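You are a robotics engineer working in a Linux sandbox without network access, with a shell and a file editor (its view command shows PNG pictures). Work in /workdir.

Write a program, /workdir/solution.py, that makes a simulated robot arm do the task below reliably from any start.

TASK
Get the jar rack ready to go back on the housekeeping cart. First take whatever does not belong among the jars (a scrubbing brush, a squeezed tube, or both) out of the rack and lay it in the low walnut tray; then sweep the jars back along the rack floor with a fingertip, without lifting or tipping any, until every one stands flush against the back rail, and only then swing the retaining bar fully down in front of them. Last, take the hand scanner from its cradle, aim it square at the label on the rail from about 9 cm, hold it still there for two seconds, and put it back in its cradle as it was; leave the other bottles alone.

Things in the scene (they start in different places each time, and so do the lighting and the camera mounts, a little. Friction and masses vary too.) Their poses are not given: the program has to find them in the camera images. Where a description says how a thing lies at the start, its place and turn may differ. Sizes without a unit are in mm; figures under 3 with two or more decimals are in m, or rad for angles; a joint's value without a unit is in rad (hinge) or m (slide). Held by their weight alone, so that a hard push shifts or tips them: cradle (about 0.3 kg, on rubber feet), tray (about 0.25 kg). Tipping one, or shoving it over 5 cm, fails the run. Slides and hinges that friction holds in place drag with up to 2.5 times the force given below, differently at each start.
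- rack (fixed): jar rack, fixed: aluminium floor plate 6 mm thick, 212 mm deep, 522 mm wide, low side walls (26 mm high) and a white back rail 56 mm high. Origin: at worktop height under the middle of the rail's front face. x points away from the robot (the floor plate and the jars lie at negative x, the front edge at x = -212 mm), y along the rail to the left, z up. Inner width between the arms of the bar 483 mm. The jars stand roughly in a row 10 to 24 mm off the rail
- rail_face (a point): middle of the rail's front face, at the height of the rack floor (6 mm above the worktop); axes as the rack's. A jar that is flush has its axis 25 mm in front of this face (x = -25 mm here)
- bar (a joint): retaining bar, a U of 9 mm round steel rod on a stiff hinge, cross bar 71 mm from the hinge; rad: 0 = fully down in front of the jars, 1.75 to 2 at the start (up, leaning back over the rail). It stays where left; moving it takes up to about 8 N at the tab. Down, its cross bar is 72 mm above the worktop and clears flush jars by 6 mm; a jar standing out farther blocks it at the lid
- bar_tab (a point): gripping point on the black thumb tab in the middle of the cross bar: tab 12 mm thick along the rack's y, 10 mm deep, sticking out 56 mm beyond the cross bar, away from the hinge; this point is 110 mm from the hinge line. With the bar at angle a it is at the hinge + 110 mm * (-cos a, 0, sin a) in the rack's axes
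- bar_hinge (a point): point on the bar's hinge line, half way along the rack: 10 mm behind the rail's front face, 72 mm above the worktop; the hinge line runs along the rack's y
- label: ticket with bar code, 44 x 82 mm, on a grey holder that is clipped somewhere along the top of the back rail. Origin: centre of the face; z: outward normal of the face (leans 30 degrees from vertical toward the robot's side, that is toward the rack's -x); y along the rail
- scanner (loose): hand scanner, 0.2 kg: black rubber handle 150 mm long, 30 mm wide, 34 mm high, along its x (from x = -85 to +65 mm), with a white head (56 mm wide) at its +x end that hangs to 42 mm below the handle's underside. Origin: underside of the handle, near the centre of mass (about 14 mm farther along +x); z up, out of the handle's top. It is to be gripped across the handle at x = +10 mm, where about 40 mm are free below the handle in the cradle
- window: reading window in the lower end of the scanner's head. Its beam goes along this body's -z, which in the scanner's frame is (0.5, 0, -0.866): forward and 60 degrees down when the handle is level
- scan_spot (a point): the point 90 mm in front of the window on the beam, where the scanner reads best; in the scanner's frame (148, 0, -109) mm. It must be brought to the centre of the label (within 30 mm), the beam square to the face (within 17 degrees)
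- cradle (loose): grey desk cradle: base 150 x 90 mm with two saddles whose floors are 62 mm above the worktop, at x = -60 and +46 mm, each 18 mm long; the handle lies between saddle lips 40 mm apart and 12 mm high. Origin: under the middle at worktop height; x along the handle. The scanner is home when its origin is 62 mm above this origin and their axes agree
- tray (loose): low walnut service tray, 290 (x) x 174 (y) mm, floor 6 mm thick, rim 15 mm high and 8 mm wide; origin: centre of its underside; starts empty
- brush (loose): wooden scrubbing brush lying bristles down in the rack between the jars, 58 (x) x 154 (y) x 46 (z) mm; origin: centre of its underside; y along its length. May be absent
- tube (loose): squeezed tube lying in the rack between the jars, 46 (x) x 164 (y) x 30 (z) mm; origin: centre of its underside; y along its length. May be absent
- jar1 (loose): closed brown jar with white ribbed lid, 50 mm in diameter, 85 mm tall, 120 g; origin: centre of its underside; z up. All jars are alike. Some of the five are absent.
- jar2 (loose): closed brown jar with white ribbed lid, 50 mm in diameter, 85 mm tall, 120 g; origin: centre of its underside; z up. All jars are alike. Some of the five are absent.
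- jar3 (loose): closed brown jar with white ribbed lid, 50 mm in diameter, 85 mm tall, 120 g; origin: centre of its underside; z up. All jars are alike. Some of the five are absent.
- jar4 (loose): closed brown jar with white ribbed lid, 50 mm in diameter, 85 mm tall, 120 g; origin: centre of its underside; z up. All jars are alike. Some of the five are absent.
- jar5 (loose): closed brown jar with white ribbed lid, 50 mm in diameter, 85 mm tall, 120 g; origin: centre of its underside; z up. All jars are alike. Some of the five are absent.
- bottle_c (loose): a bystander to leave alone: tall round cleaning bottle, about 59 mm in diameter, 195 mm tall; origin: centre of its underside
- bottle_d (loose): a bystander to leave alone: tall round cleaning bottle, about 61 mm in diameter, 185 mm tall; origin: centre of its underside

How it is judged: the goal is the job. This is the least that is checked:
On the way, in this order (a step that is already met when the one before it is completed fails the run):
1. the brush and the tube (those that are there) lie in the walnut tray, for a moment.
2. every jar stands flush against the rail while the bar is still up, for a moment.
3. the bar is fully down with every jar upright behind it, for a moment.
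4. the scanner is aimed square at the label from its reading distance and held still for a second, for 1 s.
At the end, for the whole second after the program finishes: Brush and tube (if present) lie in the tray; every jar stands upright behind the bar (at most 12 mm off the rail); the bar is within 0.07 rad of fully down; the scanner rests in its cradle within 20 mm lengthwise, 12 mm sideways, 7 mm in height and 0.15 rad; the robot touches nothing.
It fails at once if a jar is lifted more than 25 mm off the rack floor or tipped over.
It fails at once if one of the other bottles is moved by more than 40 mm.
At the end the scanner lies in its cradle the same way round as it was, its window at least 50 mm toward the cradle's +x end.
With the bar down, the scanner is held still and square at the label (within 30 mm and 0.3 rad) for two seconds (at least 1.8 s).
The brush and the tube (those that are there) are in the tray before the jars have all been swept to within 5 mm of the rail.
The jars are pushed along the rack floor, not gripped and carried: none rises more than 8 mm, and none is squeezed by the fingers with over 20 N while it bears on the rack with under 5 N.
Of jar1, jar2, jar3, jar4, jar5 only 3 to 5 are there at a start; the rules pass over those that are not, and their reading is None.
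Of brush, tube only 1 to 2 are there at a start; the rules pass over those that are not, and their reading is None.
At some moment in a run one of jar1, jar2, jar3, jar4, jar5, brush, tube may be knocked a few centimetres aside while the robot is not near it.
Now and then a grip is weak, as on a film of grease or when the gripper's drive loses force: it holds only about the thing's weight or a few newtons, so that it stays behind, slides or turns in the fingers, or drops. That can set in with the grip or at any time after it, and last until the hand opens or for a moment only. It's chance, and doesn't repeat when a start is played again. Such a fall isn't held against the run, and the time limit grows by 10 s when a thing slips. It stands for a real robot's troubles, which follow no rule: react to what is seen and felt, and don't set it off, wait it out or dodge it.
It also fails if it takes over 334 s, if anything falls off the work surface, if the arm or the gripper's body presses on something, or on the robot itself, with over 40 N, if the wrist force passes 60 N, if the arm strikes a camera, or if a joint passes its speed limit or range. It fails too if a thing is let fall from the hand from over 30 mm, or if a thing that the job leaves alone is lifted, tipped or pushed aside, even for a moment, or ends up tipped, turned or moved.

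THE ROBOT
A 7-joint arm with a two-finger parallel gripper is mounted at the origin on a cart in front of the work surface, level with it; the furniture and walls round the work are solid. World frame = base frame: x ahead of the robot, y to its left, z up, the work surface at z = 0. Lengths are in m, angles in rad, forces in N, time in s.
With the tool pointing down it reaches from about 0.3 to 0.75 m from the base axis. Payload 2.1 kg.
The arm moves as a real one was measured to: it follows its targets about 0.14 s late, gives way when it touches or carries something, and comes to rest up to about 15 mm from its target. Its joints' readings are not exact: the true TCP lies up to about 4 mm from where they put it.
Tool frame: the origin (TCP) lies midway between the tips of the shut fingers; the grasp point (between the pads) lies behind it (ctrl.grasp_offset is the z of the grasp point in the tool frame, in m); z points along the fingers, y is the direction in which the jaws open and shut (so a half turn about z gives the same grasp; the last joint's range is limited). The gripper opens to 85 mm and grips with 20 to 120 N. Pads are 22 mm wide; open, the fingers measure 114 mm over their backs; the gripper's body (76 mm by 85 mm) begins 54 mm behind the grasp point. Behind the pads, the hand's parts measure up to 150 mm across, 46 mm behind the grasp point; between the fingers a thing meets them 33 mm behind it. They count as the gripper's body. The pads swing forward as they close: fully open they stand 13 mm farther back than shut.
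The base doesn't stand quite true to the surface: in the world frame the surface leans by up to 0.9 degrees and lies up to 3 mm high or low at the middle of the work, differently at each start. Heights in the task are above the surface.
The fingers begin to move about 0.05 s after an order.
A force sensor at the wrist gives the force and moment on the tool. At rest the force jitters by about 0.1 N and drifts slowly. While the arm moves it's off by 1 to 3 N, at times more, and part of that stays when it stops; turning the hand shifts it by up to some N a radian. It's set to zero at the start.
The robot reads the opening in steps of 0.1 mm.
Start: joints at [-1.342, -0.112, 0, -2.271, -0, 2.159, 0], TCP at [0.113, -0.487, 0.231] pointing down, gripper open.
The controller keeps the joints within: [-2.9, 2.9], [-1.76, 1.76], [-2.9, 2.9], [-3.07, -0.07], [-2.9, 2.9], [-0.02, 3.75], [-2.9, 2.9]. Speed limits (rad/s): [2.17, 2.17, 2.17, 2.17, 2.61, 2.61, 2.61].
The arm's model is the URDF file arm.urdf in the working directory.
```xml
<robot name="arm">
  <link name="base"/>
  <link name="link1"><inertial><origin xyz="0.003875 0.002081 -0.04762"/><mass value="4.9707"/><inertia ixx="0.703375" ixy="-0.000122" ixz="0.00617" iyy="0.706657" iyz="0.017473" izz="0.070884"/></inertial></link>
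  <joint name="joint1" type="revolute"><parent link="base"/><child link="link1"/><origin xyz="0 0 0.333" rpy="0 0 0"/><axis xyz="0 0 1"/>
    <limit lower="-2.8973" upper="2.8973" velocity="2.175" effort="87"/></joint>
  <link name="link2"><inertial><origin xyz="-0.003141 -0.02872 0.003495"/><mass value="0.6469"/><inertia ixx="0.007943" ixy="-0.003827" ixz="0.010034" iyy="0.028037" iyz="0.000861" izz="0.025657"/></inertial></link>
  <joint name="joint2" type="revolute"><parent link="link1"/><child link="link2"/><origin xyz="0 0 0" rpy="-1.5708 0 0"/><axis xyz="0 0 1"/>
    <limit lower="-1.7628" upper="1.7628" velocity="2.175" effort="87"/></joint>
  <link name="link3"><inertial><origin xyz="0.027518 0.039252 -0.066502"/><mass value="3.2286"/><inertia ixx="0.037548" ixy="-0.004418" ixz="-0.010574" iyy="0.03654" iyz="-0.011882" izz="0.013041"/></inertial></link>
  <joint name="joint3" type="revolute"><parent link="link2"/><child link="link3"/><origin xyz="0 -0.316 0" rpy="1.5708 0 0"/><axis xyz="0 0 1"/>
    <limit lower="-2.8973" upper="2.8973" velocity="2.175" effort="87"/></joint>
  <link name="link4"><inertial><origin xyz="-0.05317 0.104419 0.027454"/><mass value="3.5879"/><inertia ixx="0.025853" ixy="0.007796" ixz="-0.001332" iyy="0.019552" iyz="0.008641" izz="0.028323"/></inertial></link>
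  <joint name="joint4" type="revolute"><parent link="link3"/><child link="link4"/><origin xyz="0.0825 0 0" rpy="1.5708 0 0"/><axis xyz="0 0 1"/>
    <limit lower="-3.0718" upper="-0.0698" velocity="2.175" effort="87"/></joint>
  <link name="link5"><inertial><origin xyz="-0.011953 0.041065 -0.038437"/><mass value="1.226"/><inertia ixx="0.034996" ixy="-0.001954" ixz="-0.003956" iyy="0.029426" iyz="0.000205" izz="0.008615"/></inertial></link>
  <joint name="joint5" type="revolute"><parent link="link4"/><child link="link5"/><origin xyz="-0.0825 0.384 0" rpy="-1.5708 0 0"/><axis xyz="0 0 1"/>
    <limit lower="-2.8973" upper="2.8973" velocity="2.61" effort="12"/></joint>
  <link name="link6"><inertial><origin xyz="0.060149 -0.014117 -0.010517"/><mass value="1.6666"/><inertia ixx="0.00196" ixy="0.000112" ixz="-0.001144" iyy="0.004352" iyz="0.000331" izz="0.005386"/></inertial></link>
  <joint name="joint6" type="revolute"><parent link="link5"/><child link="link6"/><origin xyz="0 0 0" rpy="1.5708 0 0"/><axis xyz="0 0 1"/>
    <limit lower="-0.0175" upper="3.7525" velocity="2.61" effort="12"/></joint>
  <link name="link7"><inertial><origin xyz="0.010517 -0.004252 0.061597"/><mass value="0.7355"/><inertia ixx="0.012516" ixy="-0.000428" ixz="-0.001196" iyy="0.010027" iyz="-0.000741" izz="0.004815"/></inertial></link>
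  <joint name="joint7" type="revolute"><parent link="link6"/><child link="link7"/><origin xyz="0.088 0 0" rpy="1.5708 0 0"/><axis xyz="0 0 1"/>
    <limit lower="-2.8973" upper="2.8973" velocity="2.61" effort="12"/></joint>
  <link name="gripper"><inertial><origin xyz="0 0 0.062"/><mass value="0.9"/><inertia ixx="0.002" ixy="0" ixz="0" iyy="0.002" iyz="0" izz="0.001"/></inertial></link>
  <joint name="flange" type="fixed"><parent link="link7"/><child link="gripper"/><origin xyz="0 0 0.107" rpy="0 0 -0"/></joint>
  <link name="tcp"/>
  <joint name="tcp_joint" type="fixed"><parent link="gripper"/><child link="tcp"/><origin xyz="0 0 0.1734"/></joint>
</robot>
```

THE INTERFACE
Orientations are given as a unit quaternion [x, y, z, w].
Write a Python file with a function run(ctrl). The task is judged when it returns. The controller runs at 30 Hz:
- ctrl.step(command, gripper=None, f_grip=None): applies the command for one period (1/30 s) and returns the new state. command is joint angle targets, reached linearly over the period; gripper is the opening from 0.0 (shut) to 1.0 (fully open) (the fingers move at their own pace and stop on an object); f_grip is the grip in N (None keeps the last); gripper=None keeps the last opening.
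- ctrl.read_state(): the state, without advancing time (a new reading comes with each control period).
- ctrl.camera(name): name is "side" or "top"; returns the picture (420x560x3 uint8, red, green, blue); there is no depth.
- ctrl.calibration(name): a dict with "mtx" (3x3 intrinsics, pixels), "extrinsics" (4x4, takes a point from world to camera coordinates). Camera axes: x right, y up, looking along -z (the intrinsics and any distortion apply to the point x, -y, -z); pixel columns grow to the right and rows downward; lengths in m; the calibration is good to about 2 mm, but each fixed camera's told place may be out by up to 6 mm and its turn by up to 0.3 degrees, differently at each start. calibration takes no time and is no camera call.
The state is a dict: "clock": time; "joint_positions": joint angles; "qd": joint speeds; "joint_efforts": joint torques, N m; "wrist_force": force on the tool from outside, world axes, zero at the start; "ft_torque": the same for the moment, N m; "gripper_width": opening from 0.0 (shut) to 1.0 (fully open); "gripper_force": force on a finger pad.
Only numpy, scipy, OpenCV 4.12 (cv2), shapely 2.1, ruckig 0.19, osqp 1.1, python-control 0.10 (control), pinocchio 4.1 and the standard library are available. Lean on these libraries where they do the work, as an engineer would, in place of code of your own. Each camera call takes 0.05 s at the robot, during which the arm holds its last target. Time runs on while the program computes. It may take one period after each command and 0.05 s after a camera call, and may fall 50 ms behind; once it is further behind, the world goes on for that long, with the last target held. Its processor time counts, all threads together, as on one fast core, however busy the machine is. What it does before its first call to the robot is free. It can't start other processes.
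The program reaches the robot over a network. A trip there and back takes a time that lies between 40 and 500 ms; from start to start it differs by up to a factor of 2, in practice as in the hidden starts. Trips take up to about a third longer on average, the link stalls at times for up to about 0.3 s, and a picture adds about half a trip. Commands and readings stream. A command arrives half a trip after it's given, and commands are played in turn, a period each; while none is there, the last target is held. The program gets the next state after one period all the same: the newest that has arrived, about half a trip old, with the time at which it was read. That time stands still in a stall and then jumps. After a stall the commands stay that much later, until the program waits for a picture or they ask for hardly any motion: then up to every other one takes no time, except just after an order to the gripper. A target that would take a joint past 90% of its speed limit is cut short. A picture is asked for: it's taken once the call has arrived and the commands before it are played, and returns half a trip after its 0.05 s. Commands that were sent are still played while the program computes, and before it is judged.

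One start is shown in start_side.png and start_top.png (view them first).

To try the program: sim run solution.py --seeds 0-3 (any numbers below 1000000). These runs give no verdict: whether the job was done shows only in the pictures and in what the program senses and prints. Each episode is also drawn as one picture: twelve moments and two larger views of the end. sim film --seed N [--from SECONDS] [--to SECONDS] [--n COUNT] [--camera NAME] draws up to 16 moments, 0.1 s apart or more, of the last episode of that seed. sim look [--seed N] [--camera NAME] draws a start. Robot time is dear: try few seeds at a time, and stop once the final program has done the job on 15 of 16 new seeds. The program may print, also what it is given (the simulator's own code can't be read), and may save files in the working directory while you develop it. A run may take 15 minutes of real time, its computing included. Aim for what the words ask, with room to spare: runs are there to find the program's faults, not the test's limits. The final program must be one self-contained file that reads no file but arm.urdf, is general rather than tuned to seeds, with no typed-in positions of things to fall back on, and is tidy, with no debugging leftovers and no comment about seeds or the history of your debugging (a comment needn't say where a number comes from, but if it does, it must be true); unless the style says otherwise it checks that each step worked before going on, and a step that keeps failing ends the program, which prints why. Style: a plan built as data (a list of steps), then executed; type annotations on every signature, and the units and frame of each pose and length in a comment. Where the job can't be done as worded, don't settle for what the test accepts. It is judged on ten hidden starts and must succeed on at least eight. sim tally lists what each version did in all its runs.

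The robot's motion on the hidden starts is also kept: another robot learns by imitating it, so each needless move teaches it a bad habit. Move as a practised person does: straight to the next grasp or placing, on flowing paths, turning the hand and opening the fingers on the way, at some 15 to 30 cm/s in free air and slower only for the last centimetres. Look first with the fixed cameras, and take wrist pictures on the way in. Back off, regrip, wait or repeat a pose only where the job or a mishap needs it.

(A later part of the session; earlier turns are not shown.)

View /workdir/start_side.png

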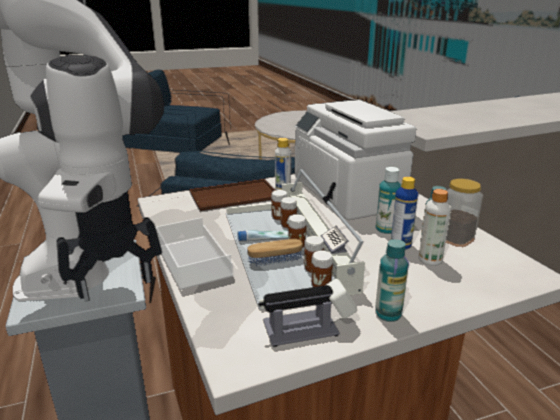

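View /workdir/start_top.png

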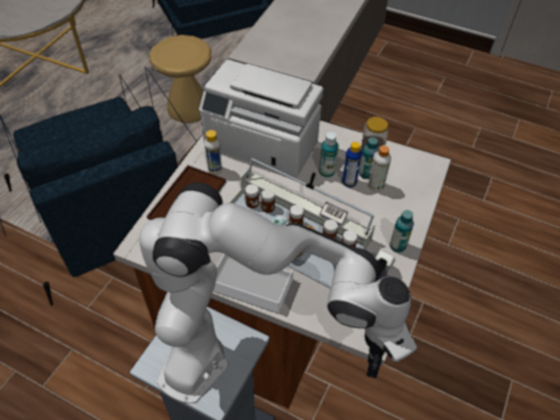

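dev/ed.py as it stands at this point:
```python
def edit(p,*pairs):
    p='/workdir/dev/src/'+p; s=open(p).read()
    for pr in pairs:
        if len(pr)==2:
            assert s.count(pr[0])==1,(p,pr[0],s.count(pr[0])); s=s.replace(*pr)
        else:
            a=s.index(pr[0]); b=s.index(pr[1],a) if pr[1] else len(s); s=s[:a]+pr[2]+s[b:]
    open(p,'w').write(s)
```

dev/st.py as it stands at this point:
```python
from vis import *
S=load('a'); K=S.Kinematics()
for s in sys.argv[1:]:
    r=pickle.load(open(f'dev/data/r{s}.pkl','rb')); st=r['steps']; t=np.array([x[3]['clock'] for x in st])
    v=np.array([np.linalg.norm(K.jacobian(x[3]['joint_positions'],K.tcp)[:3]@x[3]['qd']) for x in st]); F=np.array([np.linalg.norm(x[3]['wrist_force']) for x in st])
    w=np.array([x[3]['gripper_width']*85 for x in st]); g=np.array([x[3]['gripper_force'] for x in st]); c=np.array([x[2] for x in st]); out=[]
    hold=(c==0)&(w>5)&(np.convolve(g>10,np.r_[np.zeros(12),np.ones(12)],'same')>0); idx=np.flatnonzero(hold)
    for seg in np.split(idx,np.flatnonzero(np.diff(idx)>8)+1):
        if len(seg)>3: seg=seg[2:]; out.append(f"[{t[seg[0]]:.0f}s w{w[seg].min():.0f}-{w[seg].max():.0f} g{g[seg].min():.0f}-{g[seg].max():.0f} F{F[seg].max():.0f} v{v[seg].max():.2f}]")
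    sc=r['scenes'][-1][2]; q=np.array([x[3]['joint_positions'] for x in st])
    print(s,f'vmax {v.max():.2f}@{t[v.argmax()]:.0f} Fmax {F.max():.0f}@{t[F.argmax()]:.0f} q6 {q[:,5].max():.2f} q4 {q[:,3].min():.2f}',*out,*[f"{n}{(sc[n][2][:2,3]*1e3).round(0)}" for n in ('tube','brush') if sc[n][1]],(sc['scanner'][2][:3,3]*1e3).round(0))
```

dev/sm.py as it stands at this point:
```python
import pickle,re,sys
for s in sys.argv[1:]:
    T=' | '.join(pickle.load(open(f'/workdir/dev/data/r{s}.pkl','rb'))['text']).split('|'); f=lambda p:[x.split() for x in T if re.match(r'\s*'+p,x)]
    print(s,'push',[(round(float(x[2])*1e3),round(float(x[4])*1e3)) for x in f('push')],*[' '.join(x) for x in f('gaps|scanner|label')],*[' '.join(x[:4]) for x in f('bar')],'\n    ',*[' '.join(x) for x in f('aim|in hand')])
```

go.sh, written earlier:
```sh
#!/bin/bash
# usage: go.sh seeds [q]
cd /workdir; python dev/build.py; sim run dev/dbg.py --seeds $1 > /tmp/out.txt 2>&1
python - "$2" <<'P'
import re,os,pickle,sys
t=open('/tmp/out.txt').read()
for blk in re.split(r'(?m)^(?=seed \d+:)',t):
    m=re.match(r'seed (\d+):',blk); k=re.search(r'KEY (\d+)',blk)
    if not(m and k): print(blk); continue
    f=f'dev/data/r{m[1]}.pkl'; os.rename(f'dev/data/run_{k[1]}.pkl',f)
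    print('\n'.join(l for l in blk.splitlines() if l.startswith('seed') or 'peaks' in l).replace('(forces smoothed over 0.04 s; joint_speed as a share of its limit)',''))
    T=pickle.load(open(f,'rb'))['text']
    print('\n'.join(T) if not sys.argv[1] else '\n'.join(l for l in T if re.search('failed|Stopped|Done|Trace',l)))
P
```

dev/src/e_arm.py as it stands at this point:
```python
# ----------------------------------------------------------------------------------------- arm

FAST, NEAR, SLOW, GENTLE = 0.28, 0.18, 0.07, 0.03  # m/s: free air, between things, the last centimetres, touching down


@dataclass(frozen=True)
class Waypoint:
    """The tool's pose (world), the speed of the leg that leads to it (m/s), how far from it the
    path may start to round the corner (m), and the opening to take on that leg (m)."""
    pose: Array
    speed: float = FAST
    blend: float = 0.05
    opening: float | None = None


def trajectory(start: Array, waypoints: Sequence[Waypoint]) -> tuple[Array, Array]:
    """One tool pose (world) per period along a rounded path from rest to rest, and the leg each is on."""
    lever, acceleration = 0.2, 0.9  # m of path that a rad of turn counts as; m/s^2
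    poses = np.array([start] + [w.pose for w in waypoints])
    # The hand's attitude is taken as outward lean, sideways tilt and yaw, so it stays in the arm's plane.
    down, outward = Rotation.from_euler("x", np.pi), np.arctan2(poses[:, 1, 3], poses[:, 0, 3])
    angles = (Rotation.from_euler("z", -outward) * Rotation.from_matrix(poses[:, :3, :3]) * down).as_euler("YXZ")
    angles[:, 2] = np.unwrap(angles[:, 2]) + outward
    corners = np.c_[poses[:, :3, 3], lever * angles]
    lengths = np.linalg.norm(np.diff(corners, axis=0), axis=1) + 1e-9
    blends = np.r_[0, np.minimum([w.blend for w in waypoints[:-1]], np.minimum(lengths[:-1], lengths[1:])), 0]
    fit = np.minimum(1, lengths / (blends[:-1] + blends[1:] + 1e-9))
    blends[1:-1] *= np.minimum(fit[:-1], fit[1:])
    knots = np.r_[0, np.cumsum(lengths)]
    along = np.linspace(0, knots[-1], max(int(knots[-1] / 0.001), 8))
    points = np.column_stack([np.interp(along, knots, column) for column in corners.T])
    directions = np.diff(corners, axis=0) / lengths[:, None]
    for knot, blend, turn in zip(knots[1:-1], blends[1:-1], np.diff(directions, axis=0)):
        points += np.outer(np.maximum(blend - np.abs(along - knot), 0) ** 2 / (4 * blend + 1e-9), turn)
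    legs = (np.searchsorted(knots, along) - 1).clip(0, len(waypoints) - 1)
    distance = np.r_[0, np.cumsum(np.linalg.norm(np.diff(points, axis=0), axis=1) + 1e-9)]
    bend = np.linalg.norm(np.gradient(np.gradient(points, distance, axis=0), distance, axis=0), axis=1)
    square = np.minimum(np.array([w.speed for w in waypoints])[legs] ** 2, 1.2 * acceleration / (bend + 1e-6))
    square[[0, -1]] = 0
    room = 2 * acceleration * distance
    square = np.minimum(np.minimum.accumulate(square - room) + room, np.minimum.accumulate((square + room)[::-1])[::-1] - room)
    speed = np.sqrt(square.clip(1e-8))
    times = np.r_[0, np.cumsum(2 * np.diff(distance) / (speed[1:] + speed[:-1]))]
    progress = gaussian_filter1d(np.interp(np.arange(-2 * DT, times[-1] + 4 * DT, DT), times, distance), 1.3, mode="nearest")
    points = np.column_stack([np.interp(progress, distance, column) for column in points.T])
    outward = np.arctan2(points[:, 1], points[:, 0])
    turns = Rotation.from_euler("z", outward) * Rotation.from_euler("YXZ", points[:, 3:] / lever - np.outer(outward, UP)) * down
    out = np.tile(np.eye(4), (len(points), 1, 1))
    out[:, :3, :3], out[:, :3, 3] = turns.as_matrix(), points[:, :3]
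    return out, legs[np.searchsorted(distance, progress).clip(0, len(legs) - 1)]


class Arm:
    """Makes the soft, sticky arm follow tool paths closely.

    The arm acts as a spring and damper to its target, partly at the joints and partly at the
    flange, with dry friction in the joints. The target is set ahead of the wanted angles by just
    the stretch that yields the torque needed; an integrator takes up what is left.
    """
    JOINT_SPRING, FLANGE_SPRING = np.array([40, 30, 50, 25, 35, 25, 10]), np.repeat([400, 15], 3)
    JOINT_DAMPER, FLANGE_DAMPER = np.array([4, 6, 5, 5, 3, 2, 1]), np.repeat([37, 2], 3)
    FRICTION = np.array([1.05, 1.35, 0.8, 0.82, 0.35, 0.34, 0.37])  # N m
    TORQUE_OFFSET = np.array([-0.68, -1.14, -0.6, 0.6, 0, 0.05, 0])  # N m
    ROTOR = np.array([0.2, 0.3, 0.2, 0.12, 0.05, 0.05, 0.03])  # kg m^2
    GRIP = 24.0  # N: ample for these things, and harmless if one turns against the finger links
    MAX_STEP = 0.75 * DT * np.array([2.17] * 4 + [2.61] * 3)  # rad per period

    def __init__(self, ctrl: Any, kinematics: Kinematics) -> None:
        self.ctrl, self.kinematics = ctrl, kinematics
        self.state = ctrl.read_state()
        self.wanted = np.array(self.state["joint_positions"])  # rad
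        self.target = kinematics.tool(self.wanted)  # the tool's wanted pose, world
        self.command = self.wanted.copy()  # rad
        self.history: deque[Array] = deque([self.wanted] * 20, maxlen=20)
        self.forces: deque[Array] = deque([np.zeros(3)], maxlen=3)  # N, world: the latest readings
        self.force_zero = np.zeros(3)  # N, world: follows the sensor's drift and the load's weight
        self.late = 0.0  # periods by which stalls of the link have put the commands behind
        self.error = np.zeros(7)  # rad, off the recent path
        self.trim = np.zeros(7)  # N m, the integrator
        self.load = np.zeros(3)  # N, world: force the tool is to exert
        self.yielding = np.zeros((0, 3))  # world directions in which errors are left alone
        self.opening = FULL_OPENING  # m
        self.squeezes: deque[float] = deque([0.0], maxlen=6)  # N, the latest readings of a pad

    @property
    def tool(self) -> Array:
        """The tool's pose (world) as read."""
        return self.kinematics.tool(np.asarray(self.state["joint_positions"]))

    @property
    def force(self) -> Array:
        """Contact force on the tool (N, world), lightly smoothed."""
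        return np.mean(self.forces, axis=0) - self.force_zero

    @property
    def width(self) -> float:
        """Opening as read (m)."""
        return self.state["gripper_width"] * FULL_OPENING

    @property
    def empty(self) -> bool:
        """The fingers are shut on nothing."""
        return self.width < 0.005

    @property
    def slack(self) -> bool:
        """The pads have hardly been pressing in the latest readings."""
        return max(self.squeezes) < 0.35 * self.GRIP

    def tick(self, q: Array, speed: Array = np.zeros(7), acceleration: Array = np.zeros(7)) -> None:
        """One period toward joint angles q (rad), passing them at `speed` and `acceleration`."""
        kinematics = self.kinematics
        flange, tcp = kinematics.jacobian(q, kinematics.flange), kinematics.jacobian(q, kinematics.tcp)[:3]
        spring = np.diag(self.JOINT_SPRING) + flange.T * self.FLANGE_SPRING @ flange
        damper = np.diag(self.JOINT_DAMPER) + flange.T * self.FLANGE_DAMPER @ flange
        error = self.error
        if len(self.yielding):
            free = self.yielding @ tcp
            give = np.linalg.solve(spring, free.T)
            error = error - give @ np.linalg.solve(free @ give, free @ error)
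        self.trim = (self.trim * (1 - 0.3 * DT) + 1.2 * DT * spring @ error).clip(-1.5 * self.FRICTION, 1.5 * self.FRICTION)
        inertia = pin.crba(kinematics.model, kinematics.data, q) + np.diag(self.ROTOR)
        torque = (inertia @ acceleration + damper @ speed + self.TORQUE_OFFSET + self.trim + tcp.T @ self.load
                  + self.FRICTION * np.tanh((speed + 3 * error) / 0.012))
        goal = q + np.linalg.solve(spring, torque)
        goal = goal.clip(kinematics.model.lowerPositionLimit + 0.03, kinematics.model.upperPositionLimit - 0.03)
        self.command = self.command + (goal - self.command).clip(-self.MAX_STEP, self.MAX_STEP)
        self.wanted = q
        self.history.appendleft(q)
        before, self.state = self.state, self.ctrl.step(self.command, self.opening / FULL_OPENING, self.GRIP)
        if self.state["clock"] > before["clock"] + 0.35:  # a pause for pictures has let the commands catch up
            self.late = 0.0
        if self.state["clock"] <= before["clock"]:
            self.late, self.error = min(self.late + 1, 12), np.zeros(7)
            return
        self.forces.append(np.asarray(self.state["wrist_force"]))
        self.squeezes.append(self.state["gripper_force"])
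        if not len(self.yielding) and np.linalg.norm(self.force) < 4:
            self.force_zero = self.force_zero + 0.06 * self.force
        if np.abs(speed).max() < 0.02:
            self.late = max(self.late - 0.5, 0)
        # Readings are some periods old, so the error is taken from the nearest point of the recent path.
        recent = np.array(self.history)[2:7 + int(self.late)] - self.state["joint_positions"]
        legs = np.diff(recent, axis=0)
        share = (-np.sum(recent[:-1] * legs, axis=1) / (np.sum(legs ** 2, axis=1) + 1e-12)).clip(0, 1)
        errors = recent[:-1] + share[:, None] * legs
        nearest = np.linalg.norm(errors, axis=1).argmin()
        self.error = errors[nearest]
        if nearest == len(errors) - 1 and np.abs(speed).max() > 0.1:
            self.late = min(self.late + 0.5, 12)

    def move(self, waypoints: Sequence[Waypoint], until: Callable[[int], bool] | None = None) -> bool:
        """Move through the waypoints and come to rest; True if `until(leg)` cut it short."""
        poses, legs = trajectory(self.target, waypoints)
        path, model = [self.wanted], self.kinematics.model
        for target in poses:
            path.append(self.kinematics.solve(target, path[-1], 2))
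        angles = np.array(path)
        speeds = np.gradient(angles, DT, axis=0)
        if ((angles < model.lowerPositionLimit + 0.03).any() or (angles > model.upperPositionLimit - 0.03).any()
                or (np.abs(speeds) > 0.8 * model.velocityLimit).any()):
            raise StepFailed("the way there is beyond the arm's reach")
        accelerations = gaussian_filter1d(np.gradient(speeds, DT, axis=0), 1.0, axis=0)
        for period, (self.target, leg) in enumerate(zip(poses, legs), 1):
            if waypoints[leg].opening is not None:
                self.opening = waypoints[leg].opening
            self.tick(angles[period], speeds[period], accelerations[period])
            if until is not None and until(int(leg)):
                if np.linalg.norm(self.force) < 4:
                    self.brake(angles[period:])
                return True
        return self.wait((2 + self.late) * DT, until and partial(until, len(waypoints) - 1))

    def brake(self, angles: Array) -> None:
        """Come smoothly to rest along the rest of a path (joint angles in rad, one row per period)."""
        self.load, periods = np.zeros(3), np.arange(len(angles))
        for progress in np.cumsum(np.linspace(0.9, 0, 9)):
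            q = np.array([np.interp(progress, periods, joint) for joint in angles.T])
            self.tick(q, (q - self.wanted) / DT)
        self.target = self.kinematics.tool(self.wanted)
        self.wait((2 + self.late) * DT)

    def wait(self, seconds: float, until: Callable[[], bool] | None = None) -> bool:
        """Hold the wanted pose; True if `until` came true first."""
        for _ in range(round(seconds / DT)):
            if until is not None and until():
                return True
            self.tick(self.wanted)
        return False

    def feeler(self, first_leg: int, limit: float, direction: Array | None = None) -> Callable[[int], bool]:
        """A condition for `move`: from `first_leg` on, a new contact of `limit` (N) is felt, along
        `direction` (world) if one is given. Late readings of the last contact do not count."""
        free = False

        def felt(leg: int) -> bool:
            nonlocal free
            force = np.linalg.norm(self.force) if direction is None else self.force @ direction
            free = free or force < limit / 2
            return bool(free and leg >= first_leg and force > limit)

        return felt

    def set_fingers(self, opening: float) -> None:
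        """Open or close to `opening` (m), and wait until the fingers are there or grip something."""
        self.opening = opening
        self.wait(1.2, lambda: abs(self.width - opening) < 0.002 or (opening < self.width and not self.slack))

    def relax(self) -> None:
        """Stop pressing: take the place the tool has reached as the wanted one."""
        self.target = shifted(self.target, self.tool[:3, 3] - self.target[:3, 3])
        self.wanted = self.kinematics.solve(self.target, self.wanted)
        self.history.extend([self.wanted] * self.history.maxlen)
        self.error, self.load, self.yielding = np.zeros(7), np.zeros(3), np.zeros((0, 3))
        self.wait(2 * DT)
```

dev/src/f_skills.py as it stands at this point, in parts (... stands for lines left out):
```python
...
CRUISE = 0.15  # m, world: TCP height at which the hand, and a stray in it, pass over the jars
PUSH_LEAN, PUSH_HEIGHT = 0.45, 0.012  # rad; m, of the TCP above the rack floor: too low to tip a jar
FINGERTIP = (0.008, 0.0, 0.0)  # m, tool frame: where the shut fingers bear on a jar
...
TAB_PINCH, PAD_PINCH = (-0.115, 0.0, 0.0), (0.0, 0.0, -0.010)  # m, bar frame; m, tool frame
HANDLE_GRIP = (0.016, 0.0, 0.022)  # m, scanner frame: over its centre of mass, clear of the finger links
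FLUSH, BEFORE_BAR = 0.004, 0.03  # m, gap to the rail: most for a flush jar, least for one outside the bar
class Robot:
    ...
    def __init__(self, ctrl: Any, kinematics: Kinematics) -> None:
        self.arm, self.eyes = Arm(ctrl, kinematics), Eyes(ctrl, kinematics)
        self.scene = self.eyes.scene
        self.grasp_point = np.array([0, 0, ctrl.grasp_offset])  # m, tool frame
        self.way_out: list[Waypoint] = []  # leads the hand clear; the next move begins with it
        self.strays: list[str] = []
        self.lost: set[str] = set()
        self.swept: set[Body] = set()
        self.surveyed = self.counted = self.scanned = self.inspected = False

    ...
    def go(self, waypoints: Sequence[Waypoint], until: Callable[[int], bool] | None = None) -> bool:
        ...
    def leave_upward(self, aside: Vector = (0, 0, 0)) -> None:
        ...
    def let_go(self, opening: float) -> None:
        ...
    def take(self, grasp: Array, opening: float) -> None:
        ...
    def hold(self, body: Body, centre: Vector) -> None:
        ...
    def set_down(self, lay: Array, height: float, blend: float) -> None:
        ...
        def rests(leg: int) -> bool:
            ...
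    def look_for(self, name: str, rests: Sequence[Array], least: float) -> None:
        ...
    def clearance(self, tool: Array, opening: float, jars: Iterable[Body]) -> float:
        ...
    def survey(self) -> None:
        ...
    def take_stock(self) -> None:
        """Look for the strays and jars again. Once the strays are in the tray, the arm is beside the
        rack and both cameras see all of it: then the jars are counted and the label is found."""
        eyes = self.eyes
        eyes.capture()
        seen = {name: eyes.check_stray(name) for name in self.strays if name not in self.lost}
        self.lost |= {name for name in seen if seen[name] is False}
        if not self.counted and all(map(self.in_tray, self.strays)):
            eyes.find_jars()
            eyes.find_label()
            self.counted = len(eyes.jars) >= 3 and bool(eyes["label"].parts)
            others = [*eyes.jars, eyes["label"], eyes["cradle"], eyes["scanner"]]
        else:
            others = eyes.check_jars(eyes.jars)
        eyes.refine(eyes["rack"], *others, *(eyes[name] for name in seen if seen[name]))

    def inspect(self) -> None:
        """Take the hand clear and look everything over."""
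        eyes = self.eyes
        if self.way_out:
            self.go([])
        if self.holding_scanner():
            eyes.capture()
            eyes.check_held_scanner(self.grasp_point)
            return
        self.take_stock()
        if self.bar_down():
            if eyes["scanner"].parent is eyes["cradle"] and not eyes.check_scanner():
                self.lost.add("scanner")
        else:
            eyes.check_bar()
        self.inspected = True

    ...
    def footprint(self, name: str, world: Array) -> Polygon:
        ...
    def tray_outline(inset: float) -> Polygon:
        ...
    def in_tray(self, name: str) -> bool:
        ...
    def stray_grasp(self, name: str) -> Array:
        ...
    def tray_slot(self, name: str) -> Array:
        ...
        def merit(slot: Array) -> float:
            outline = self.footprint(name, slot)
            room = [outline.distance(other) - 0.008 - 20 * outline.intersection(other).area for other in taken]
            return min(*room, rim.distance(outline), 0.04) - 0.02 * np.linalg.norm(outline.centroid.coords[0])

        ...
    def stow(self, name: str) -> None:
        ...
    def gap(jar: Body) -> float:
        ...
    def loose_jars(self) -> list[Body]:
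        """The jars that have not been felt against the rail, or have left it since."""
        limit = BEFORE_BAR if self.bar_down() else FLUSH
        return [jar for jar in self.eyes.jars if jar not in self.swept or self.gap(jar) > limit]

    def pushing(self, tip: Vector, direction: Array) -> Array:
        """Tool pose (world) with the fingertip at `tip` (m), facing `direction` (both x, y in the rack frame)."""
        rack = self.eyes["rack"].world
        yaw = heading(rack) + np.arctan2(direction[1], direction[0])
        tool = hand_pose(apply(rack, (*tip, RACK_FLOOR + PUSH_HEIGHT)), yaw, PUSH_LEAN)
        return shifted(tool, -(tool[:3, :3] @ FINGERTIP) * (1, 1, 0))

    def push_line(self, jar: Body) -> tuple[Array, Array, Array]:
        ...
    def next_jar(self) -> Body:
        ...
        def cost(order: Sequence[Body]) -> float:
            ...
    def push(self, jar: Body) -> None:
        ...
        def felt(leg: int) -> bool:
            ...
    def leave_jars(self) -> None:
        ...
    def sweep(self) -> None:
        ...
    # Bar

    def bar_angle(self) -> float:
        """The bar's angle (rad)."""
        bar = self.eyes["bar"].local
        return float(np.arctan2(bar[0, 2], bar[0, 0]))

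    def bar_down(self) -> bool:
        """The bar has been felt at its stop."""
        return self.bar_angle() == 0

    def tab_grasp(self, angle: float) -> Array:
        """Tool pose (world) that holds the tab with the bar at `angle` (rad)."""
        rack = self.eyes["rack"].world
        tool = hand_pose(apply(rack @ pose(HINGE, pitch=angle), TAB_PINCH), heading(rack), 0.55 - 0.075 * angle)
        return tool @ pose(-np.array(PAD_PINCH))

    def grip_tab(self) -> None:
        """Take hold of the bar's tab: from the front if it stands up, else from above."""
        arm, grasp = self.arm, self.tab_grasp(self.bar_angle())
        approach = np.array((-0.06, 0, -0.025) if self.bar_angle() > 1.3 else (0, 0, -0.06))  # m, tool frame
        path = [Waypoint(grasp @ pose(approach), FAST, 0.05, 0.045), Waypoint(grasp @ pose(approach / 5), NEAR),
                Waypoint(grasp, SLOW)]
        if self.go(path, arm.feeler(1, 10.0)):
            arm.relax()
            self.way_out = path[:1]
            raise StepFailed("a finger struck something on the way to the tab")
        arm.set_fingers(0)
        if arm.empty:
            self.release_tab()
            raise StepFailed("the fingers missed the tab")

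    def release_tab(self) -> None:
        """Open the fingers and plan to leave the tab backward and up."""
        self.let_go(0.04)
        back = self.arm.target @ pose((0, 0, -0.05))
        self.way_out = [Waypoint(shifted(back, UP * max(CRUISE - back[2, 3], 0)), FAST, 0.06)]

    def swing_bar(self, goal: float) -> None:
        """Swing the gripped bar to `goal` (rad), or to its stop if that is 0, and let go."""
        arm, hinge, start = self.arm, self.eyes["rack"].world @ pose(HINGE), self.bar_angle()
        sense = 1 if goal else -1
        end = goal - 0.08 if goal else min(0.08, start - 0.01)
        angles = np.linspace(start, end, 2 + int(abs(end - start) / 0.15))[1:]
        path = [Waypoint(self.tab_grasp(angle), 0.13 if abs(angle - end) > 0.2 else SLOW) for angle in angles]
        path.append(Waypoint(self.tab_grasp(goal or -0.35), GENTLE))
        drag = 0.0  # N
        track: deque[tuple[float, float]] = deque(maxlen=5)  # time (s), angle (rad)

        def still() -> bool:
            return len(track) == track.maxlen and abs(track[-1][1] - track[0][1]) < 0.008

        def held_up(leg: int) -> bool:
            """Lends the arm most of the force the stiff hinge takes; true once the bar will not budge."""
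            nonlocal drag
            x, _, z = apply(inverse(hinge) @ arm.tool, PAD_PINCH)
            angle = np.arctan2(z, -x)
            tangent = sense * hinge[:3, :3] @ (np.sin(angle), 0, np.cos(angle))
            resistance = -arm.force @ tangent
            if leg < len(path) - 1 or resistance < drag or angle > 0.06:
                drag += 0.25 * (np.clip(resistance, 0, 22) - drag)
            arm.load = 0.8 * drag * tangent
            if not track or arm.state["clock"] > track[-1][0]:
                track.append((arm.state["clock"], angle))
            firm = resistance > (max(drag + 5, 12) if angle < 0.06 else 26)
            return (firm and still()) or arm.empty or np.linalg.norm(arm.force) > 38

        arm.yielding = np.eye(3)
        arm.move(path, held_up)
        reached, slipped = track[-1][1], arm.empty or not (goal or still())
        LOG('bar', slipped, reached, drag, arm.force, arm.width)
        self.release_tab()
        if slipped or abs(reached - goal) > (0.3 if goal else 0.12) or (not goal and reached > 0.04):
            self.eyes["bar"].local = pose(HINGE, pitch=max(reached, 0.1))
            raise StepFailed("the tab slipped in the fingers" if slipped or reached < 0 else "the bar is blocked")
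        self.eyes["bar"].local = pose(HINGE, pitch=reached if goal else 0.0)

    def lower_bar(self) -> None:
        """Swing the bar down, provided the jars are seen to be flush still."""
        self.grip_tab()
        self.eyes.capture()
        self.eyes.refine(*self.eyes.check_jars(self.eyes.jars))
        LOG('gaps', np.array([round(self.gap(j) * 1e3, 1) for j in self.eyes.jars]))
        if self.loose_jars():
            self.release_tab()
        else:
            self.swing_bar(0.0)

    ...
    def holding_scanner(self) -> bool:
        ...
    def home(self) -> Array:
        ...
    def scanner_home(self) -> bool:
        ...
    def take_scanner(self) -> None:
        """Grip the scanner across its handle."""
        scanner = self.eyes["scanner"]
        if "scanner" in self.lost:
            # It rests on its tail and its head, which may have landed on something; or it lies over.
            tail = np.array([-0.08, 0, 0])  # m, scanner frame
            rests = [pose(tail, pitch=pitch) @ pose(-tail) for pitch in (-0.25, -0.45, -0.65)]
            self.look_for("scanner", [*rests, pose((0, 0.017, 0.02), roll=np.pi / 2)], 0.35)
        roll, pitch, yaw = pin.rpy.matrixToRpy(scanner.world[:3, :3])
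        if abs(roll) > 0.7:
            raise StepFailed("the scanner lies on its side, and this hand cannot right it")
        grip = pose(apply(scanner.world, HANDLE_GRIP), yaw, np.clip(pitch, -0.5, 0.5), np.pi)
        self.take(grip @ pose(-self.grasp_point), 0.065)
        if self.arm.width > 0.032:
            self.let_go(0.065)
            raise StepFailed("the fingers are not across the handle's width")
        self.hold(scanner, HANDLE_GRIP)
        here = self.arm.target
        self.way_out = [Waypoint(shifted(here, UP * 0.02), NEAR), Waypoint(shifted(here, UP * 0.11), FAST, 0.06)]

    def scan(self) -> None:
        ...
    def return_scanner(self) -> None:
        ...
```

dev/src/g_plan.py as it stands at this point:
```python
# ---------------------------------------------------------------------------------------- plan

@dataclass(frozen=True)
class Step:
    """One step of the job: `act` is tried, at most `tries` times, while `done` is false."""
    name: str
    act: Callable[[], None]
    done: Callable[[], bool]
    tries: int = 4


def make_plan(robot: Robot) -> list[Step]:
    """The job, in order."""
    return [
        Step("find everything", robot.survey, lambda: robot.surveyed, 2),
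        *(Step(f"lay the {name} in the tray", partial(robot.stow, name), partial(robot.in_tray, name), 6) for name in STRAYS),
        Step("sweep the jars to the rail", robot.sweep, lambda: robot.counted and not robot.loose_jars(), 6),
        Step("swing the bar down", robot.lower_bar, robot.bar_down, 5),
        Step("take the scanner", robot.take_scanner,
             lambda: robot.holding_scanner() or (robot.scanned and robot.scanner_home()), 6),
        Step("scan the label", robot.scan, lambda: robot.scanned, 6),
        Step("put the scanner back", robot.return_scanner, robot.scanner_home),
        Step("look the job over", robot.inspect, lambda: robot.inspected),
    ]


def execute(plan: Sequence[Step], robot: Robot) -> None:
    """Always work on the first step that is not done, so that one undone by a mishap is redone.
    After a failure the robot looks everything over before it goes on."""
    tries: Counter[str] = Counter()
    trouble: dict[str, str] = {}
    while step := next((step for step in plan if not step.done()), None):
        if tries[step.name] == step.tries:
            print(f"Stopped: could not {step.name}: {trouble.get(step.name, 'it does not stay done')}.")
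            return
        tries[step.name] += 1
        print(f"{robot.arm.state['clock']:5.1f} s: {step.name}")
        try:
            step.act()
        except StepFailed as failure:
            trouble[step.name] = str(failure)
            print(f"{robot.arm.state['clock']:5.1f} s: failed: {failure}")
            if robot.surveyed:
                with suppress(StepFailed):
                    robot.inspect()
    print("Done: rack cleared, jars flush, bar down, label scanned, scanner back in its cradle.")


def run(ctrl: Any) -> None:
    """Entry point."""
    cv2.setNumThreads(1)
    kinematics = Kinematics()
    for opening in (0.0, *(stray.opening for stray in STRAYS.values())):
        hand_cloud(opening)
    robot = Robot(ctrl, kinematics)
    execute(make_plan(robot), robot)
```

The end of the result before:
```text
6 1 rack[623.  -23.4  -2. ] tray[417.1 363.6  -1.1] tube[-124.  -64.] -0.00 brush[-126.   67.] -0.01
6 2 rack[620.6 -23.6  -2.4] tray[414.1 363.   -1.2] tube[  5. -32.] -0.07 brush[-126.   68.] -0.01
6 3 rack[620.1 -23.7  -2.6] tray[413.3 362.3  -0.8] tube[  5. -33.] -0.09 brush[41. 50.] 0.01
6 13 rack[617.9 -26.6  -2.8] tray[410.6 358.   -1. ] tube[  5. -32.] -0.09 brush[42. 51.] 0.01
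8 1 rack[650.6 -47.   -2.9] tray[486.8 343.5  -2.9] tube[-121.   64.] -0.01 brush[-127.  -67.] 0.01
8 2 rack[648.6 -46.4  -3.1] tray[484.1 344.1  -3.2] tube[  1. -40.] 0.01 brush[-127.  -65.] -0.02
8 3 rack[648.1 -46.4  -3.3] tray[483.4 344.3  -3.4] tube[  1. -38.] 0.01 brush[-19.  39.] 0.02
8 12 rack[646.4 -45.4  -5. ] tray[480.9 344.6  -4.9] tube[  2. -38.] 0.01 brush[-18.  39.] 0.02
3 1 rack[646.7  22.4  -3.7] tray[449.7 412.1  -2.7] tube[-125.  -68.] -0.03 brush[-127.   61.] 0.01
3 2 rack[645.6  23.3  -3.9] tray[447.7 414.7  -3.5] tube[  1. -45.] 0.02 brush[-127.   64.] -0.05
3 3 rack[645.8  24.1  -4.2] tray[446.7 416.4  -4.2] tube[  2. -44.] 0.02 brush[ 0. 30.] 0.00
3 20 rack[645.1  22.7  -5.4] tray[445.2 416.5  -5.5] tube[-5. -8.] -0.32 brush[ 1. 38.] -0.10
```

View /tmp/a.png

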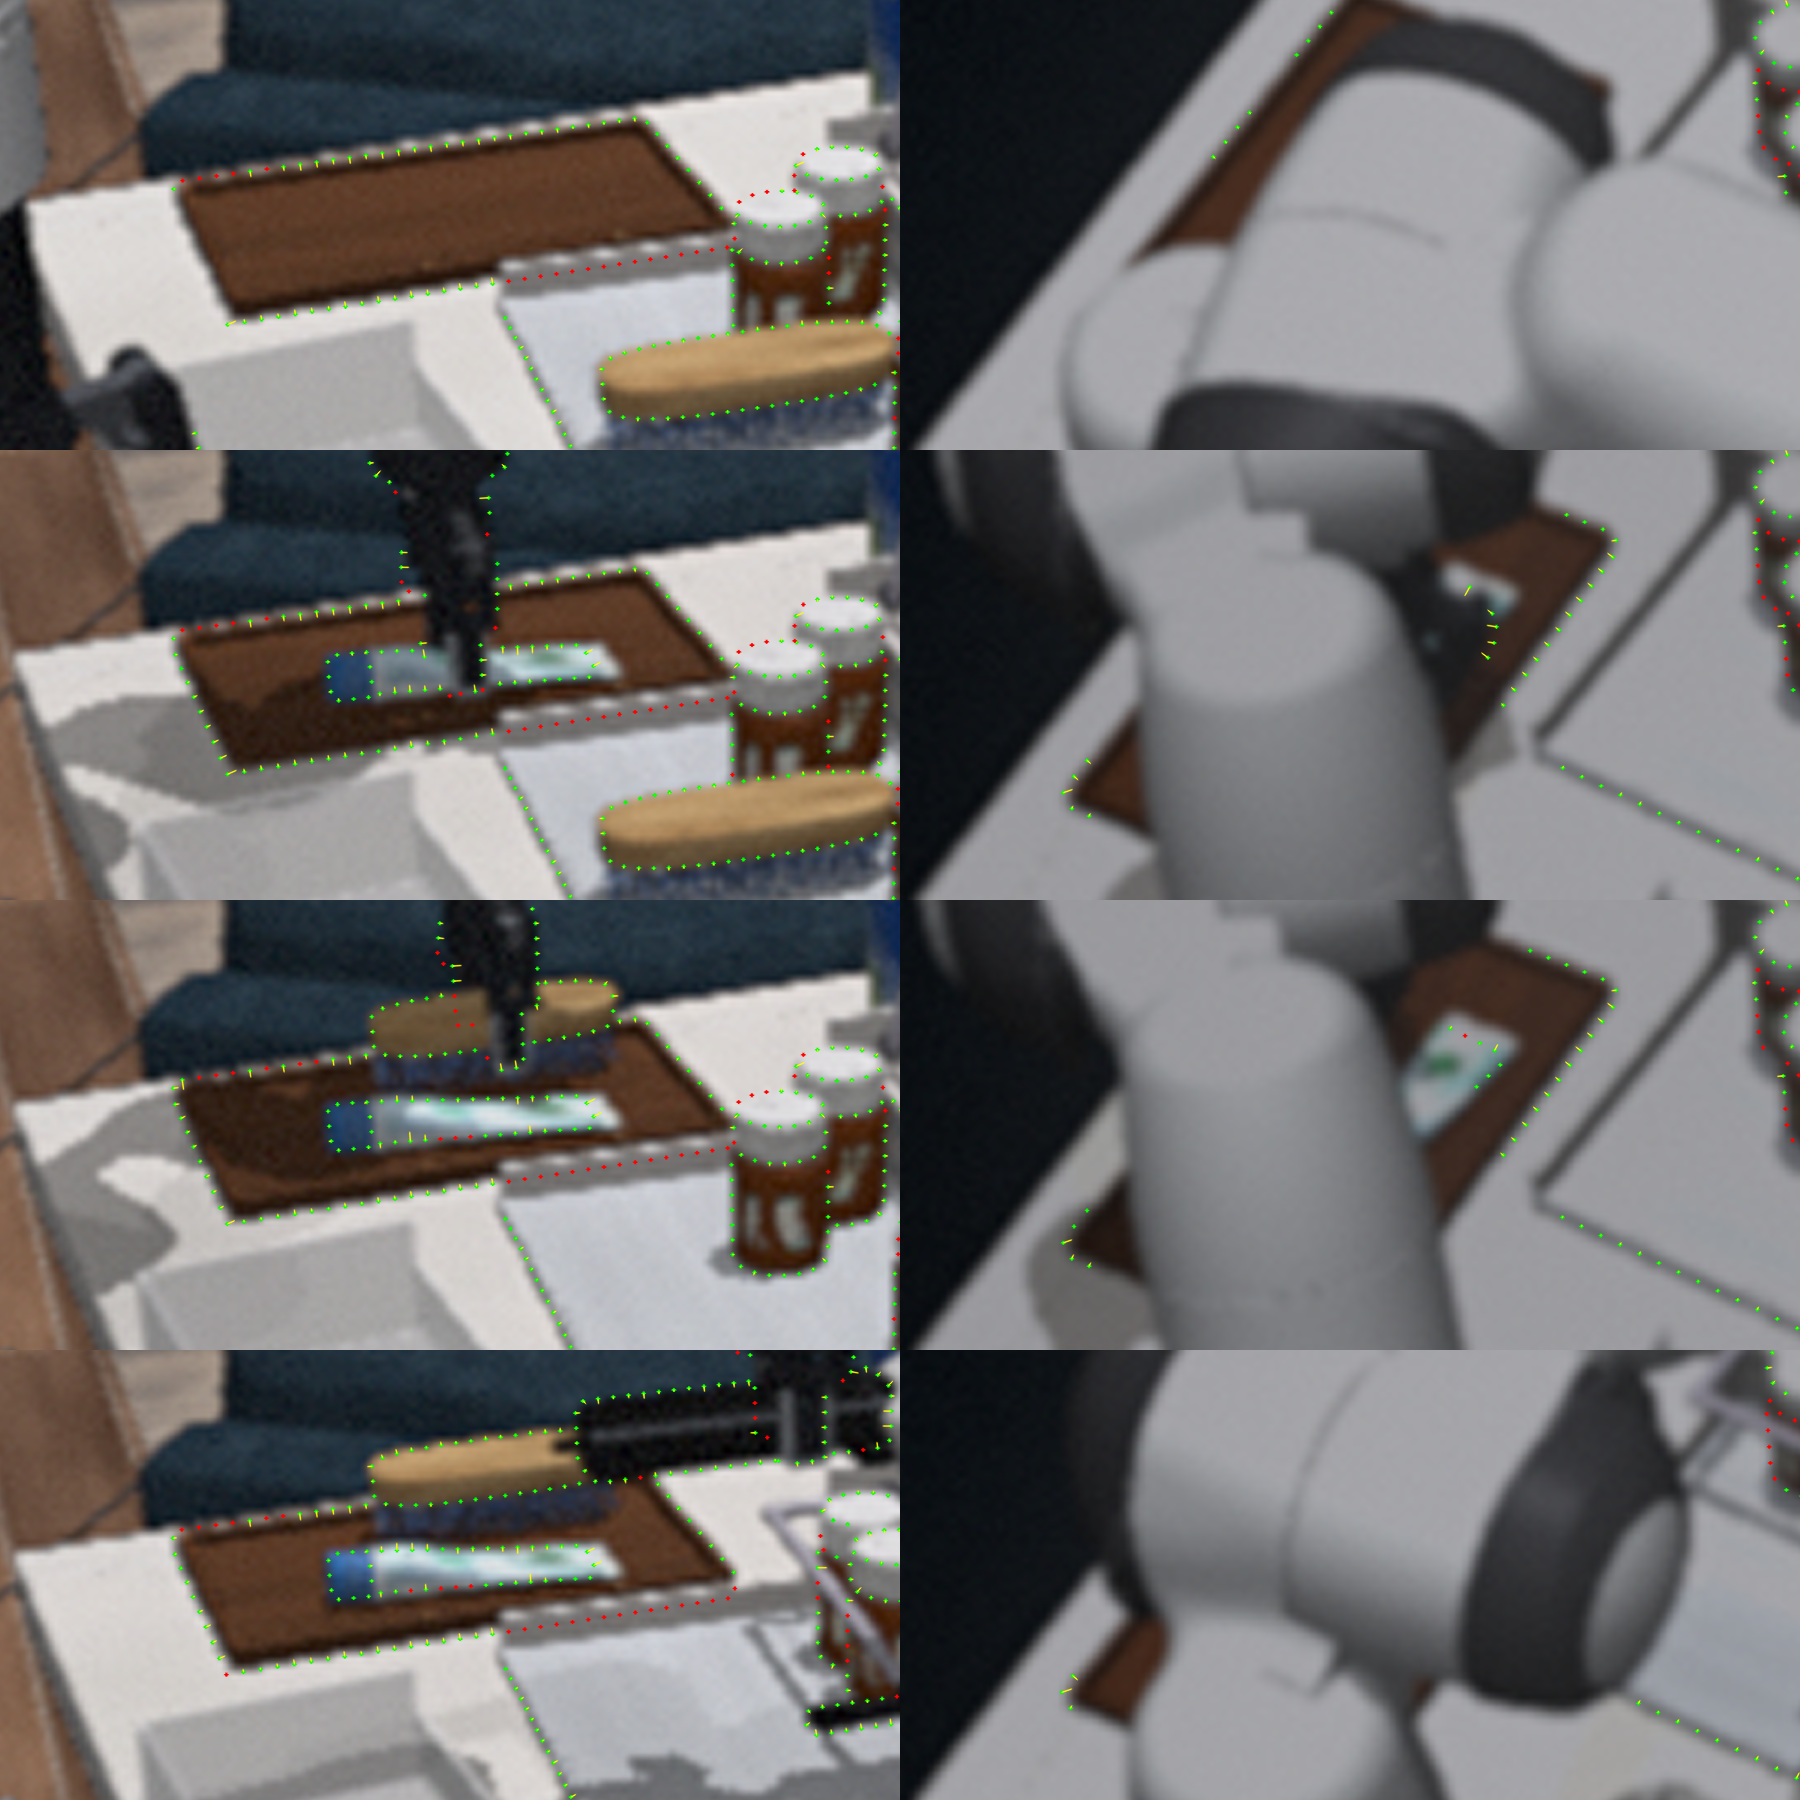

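```bash
cd /workdir/dev; python - <<'E'
from ed import edit
edit('e_arm.py',
("def trajectory(start: Array, waypoints: Sequence[Waypoint]) -> tuple[Array, Array]:\n    \"\"\"One tool pose (world) per period along a rounded path from rest to rest, and the leg each is on.\"\"\"",
 "def trajectory(start: Array, waypoints: Sequence[Waypoint], top_speed: float) -> tuple[Array, Array]:\n    \"\"\"One tool pose (world) per period along a rounded path from rest to rest, never faster than\n    `top_speed` (m/s), and the leg each is on.\"\"\""),
("np.array([w.speed for w in waypoints])[legs] ** 2","np.minimum([w.speed for w in waypoints], top_speed)[legs] ** 2"),
("    def move(","        accelerations =",'''    def joint_path(self, waypoints: Sequence[Waypoint]) -> tuple[Array, Array, Array]:
        """Tool poses (world), legs and joint angles (rad, the present ones first) for each period,
        slowed down if a joint would have to hurry."""
        model, top_speed = self.kinematics.model, FAST
        for _ in range(4):
            poses, legs = trajectory(self.target, waypoints, top_speed)
            path = [self.wanted]
            for target in poses:
                path.append(self.kinematics.solve(target, path[-1], 2))
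            angles = np.array(path)
            if (angles < model.lowerPositionLimit + 0.03).any() or (angles > model.upperPositionLimit - 0.03).any():
                break
            hurry = (np.abs(np.diff(angles[1:], axis=0)) / self.MAX_STEP).max() / 0.85
            if hurry < 1:
                return poses, legs, angles
            top_speed *= max(0.9 / hurry, 0.5)
        raise StepFailed("the way there is beyond the arm's reach")

    def move(self, waypoints: Sequence[Waypoint], until: Callable[[int], bool] | None = None) -> bool:
        """Move through the waypoints and come to rest; True if `until(leg)` cut it short."""
        poses, legs, angles = self.joint_path(waypoints)
        speeds = np.gradient(angles, DT, axis=0)
'''))
edit('f_skills.py',
("self.surveyed = self.counted = self.scanned","self.surveyed = self.counted = self.bar_down = self.scanned"),
("    def bar_down(","    def tab_grasp(",""),
("        if self.bar_down():\n","        if self.bar_down:\n"),("if self.bar_down() else","if self.bar_down else"),
("        self.release_tab()\n        if slipped or abs(","    def lower_bar(",'''        self.release_tab()
        self.bar_down = not goal and not slipped and -0.12 < reached < 0.04
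        self.eyes["bar"].local = pose(HINGE, pitch=0.0 if self.bar_down else max(reached, 0.05))
        if slipped or reached < -0.12:
            raise StepFailed("the tab slipped in the fingers")
        if not self.bar_down and not (goal and reached > goal - 0.3):
            raise StepFailed("the bar is blocked")

'''),
("- 0.02 * np.linalg.norm(outline","- 0.08 * np.linalg.norm(outline"),
('eyes.refine(eyes["rack"], *others','eyes.refine(eyes["rack"], eyes["tray"], *others'),
("        tool = hand_pose(apply(rack, (*tip, RACK_FLOOR + PUSH_HEIGHT)), yaw, PUSH_LEAN)\n",
 "        place = apply(rack, (*tip, RACK_FLOOR + PUSH_HEIGHT))\n        room = ramp(np.hypot(*place[:2]), 0.28, 0.5)  # near the base, the arm cannot fold enough to lean fully\n        tool = hand_pose(place, yaw, PUSH_LEAN * room)\n"),
("0.55 - 0.075 * angle","0.5 - 0.05 * angle"),
("for pitch in (-0.25, -0.45, -0.65)]","for pitch in (-0.25, -0.45, -0.65, -0.85)]"),("np.clip(pitch, -0.5, 0.5)","np.clip(pitch, -0.6, 0.6)"),
)
edit('g_plan.py',("robot.bar_down, 5","lambda: robot.bar_down, 5"))
E
python - <<'E'
s=open('tail.txt').read()
s=s.replace("            st=ctrl.step(q,g,f);","""            if FAULT and not F.get('n',0)>9 and _text and FAULT[0] in ' '.join(_text) and g==0 and ctrl.read_state()['gripper_force']>10 or 0<F.get('n',0)<=9:
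                F['k']=F.get('k',0)+1
                if F['k']>float(FAULT[1])*30:
                    F['n']=F.get('n',0)+1; F.setdefault('w',ctrl.read_state()['gripper_width']); g=F['w']+.25
            st=ctrl.step(q,g,f);""").replace("_run=run","_run=run; F={}; FAULT=open('dev/fault.txt').read().strip(); FAULT=FAULT.split(':') if FAULT else None")
open('tail.txt','w').write(s)
E
: > fault.txt; cd ..; dev/go.sh 6 q; python dev/st.py 6; python dev/sm.py 6; echo "scan the label:2.6" > dev/fault.txt; dev/go.sh 8;  : > dev/fault.txt
```

```text

seed 6: ran (48.98 s, 1.83 s of it while the program computed)
  peaks : {'wrist_N': 22.74, 'joint_speed': 0.48}
seed 6 drawn, picture: /workdir/pics/film_42_6.png
Done: rack cleared, jars flush, bar down, label scanned, scanner back in its cradle.
6 vmax 0.31@44 Fmax 27@16 q6 3.48 q4 -2.81 [5s w35-35 g24-26 F24 v0.28] [13s w53-53 g25-30 F27 v0.28] [30s w11-11 g29-33 F23 v0.17] [37s w29-29 g24-26 F5 v0.31] tube[  1. -34.] brush[ 3. 51.] [-0. -1. 62.]
6 push [(147, -1), (196, -1), (-2, -1), (-119, 0)] gaps [-0.7 -1.3 -1.3 -1.1] bar False -0.046 5.093 
     aim [-0.0005 -0.0035 0.0014] [-0.0033 -0.0081 0.0028] aim [-0. -0.0019 0.0027] [-0.002 -0.012 0.0023]

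seed 8: ran (81.9 s, 5.54 s of it while the program computed)
  peaks : {'wrist_N': 18.79, 'joint_speed': 0.44}
seed 8 drawn, picture: /workdir/pics/film_43_8.png
  0.0 s: find everything
        rack 0.704 0.631 | brush 0.755 | jar 0.686 | jar 0.527 | jar 0.462 | jar 0.254 | jar 0.231 | tube 0.586 | tray 0.565 | scanner 0.677
  0.0 s: lay the tube in the tray
        laid [ 0.0006  0.0012 -0.0003] [-0.6477 -1.4409  4.4285] 0.033 | check tube 0.506 0.522 | check brush 1.019 0.000 | check jar0 0.848 0.000 | check jar1 0.623 0.000 | check jar2 0.518 0.000
  9.5 s: lay the brush in the tray
        laid [ 0.0009  0.0011 -0.0018] [-2.2306 -2.559   6.4758] 0.052 | check tube 0.678 0.000 | check brush 0.515 0.000 | jar 0.802 | jar 0.731 | jar 0.517 | label 0.738 -0.040
 18.5 s: sweep the jars to the rail
        push 0.020 0.000 True -0.000 [-5.0147 -0.1223  5.3936] | check jar0 0.801 0.000 | check jar2 0.464 0.000 | push 0.059 -0.183 True 0.001 [-5.7853  1.7283  5.5892] | check jar2 0.297 0.295 | push 0.016 -0.131 True 0.002 [-6.8025  1.0128  5.7314]
 27.6 s: swing the bar down
        check jar0 0.791 0.000 | check jar1 0.639 0.000 | check jar2 0.641 0.000 | gaps [-1.4 -0.8 -1.8] | bar False -0.030 4.218 [-12.4018  -0.5717  12.6596] 0.012
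 33.6 s: take the scanner
 36.9 s: scan the label
        in hand 0.620 0.620 [-0.0167 -0.      0.0033] [ 0.     -0.0053  0.    ] | aim [ 0.0007 -0.0033 -0.0004] [ 0.0013 -0.0056 -0.0016] | laid [ 0.0141 -0.2108 -0.1233] [-1.1147 -2.3067  0.5494] 0.000
 41.9 s: failed: the scanner slipped from the fingers
        check tube 0.605 0.000 | check brush 0.701 0.000 | check jar0 0.643 0.000 | check jar1 0.631 0.000 | check jar2 0.490 0.000 | scanner 0.051 0.156
 42.2 s: take the scanner
        check jar0 0.622 0.000 | check jar1 0.623 0.000 | check jar2 0.525 0.000 | scanner 0.910
 53.1 s: failed: the fingers found no hold
        check tube 0.331 0.331 | check brush 0.304 0.312 | check jar0 0.630 0.000 | check jar1 0.419 0.434 | check jar2 0.527 0.000
 54.0 s: lay the brush in the tray
        laid [-0.0001  0.0003 -0.0004] [-1.3928 -0.6989  4.4609] 0.055 | check tube 0.527 0.000 | check brush 0.493 0.000 | check jar0 0.629 0.000 | check jar1 0.614 0.000 | check jar2 0.524 0.000
 61.8 s: take the scanner
 67.8 s: failed: the fingers found no hold
        check tube 0.313 0.313 | check brush 0.228 0.244 | check jar0 0.631 0.000 | check jar1 0.422 0.437 | check jar2 0.527 0.000
 68.7 s: take the scanner
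 71.6 s: failed: the fingers found no hold
        check tube 0.321 0.321 | check brush 0.244 0.248 | check jar0 0.631 0.000 | check jar1 0.427 0.441 | check jar2 0.526 0.000
 72.5 s: take the scanner
 75.4 s: failed: the fingers found no hold
        check tube 0.304 0.318 | check brush 0.245 0.257 | check jar0 0.628 0.000 | check jar1 0.419 0.435 | check jar2 0.524 0.000
 76.3 s: take the scanner
 79.2 s: failed: the fingers found no hold
        check tube 0.323 0.323 | check brush 0.241 0.254 | check jar0 0.626 0.000 | check jar1 0.419 0.435 | check jar2 0.528 0.000
Stopped: could not take the scanner: the fingers found no hold.
end
```

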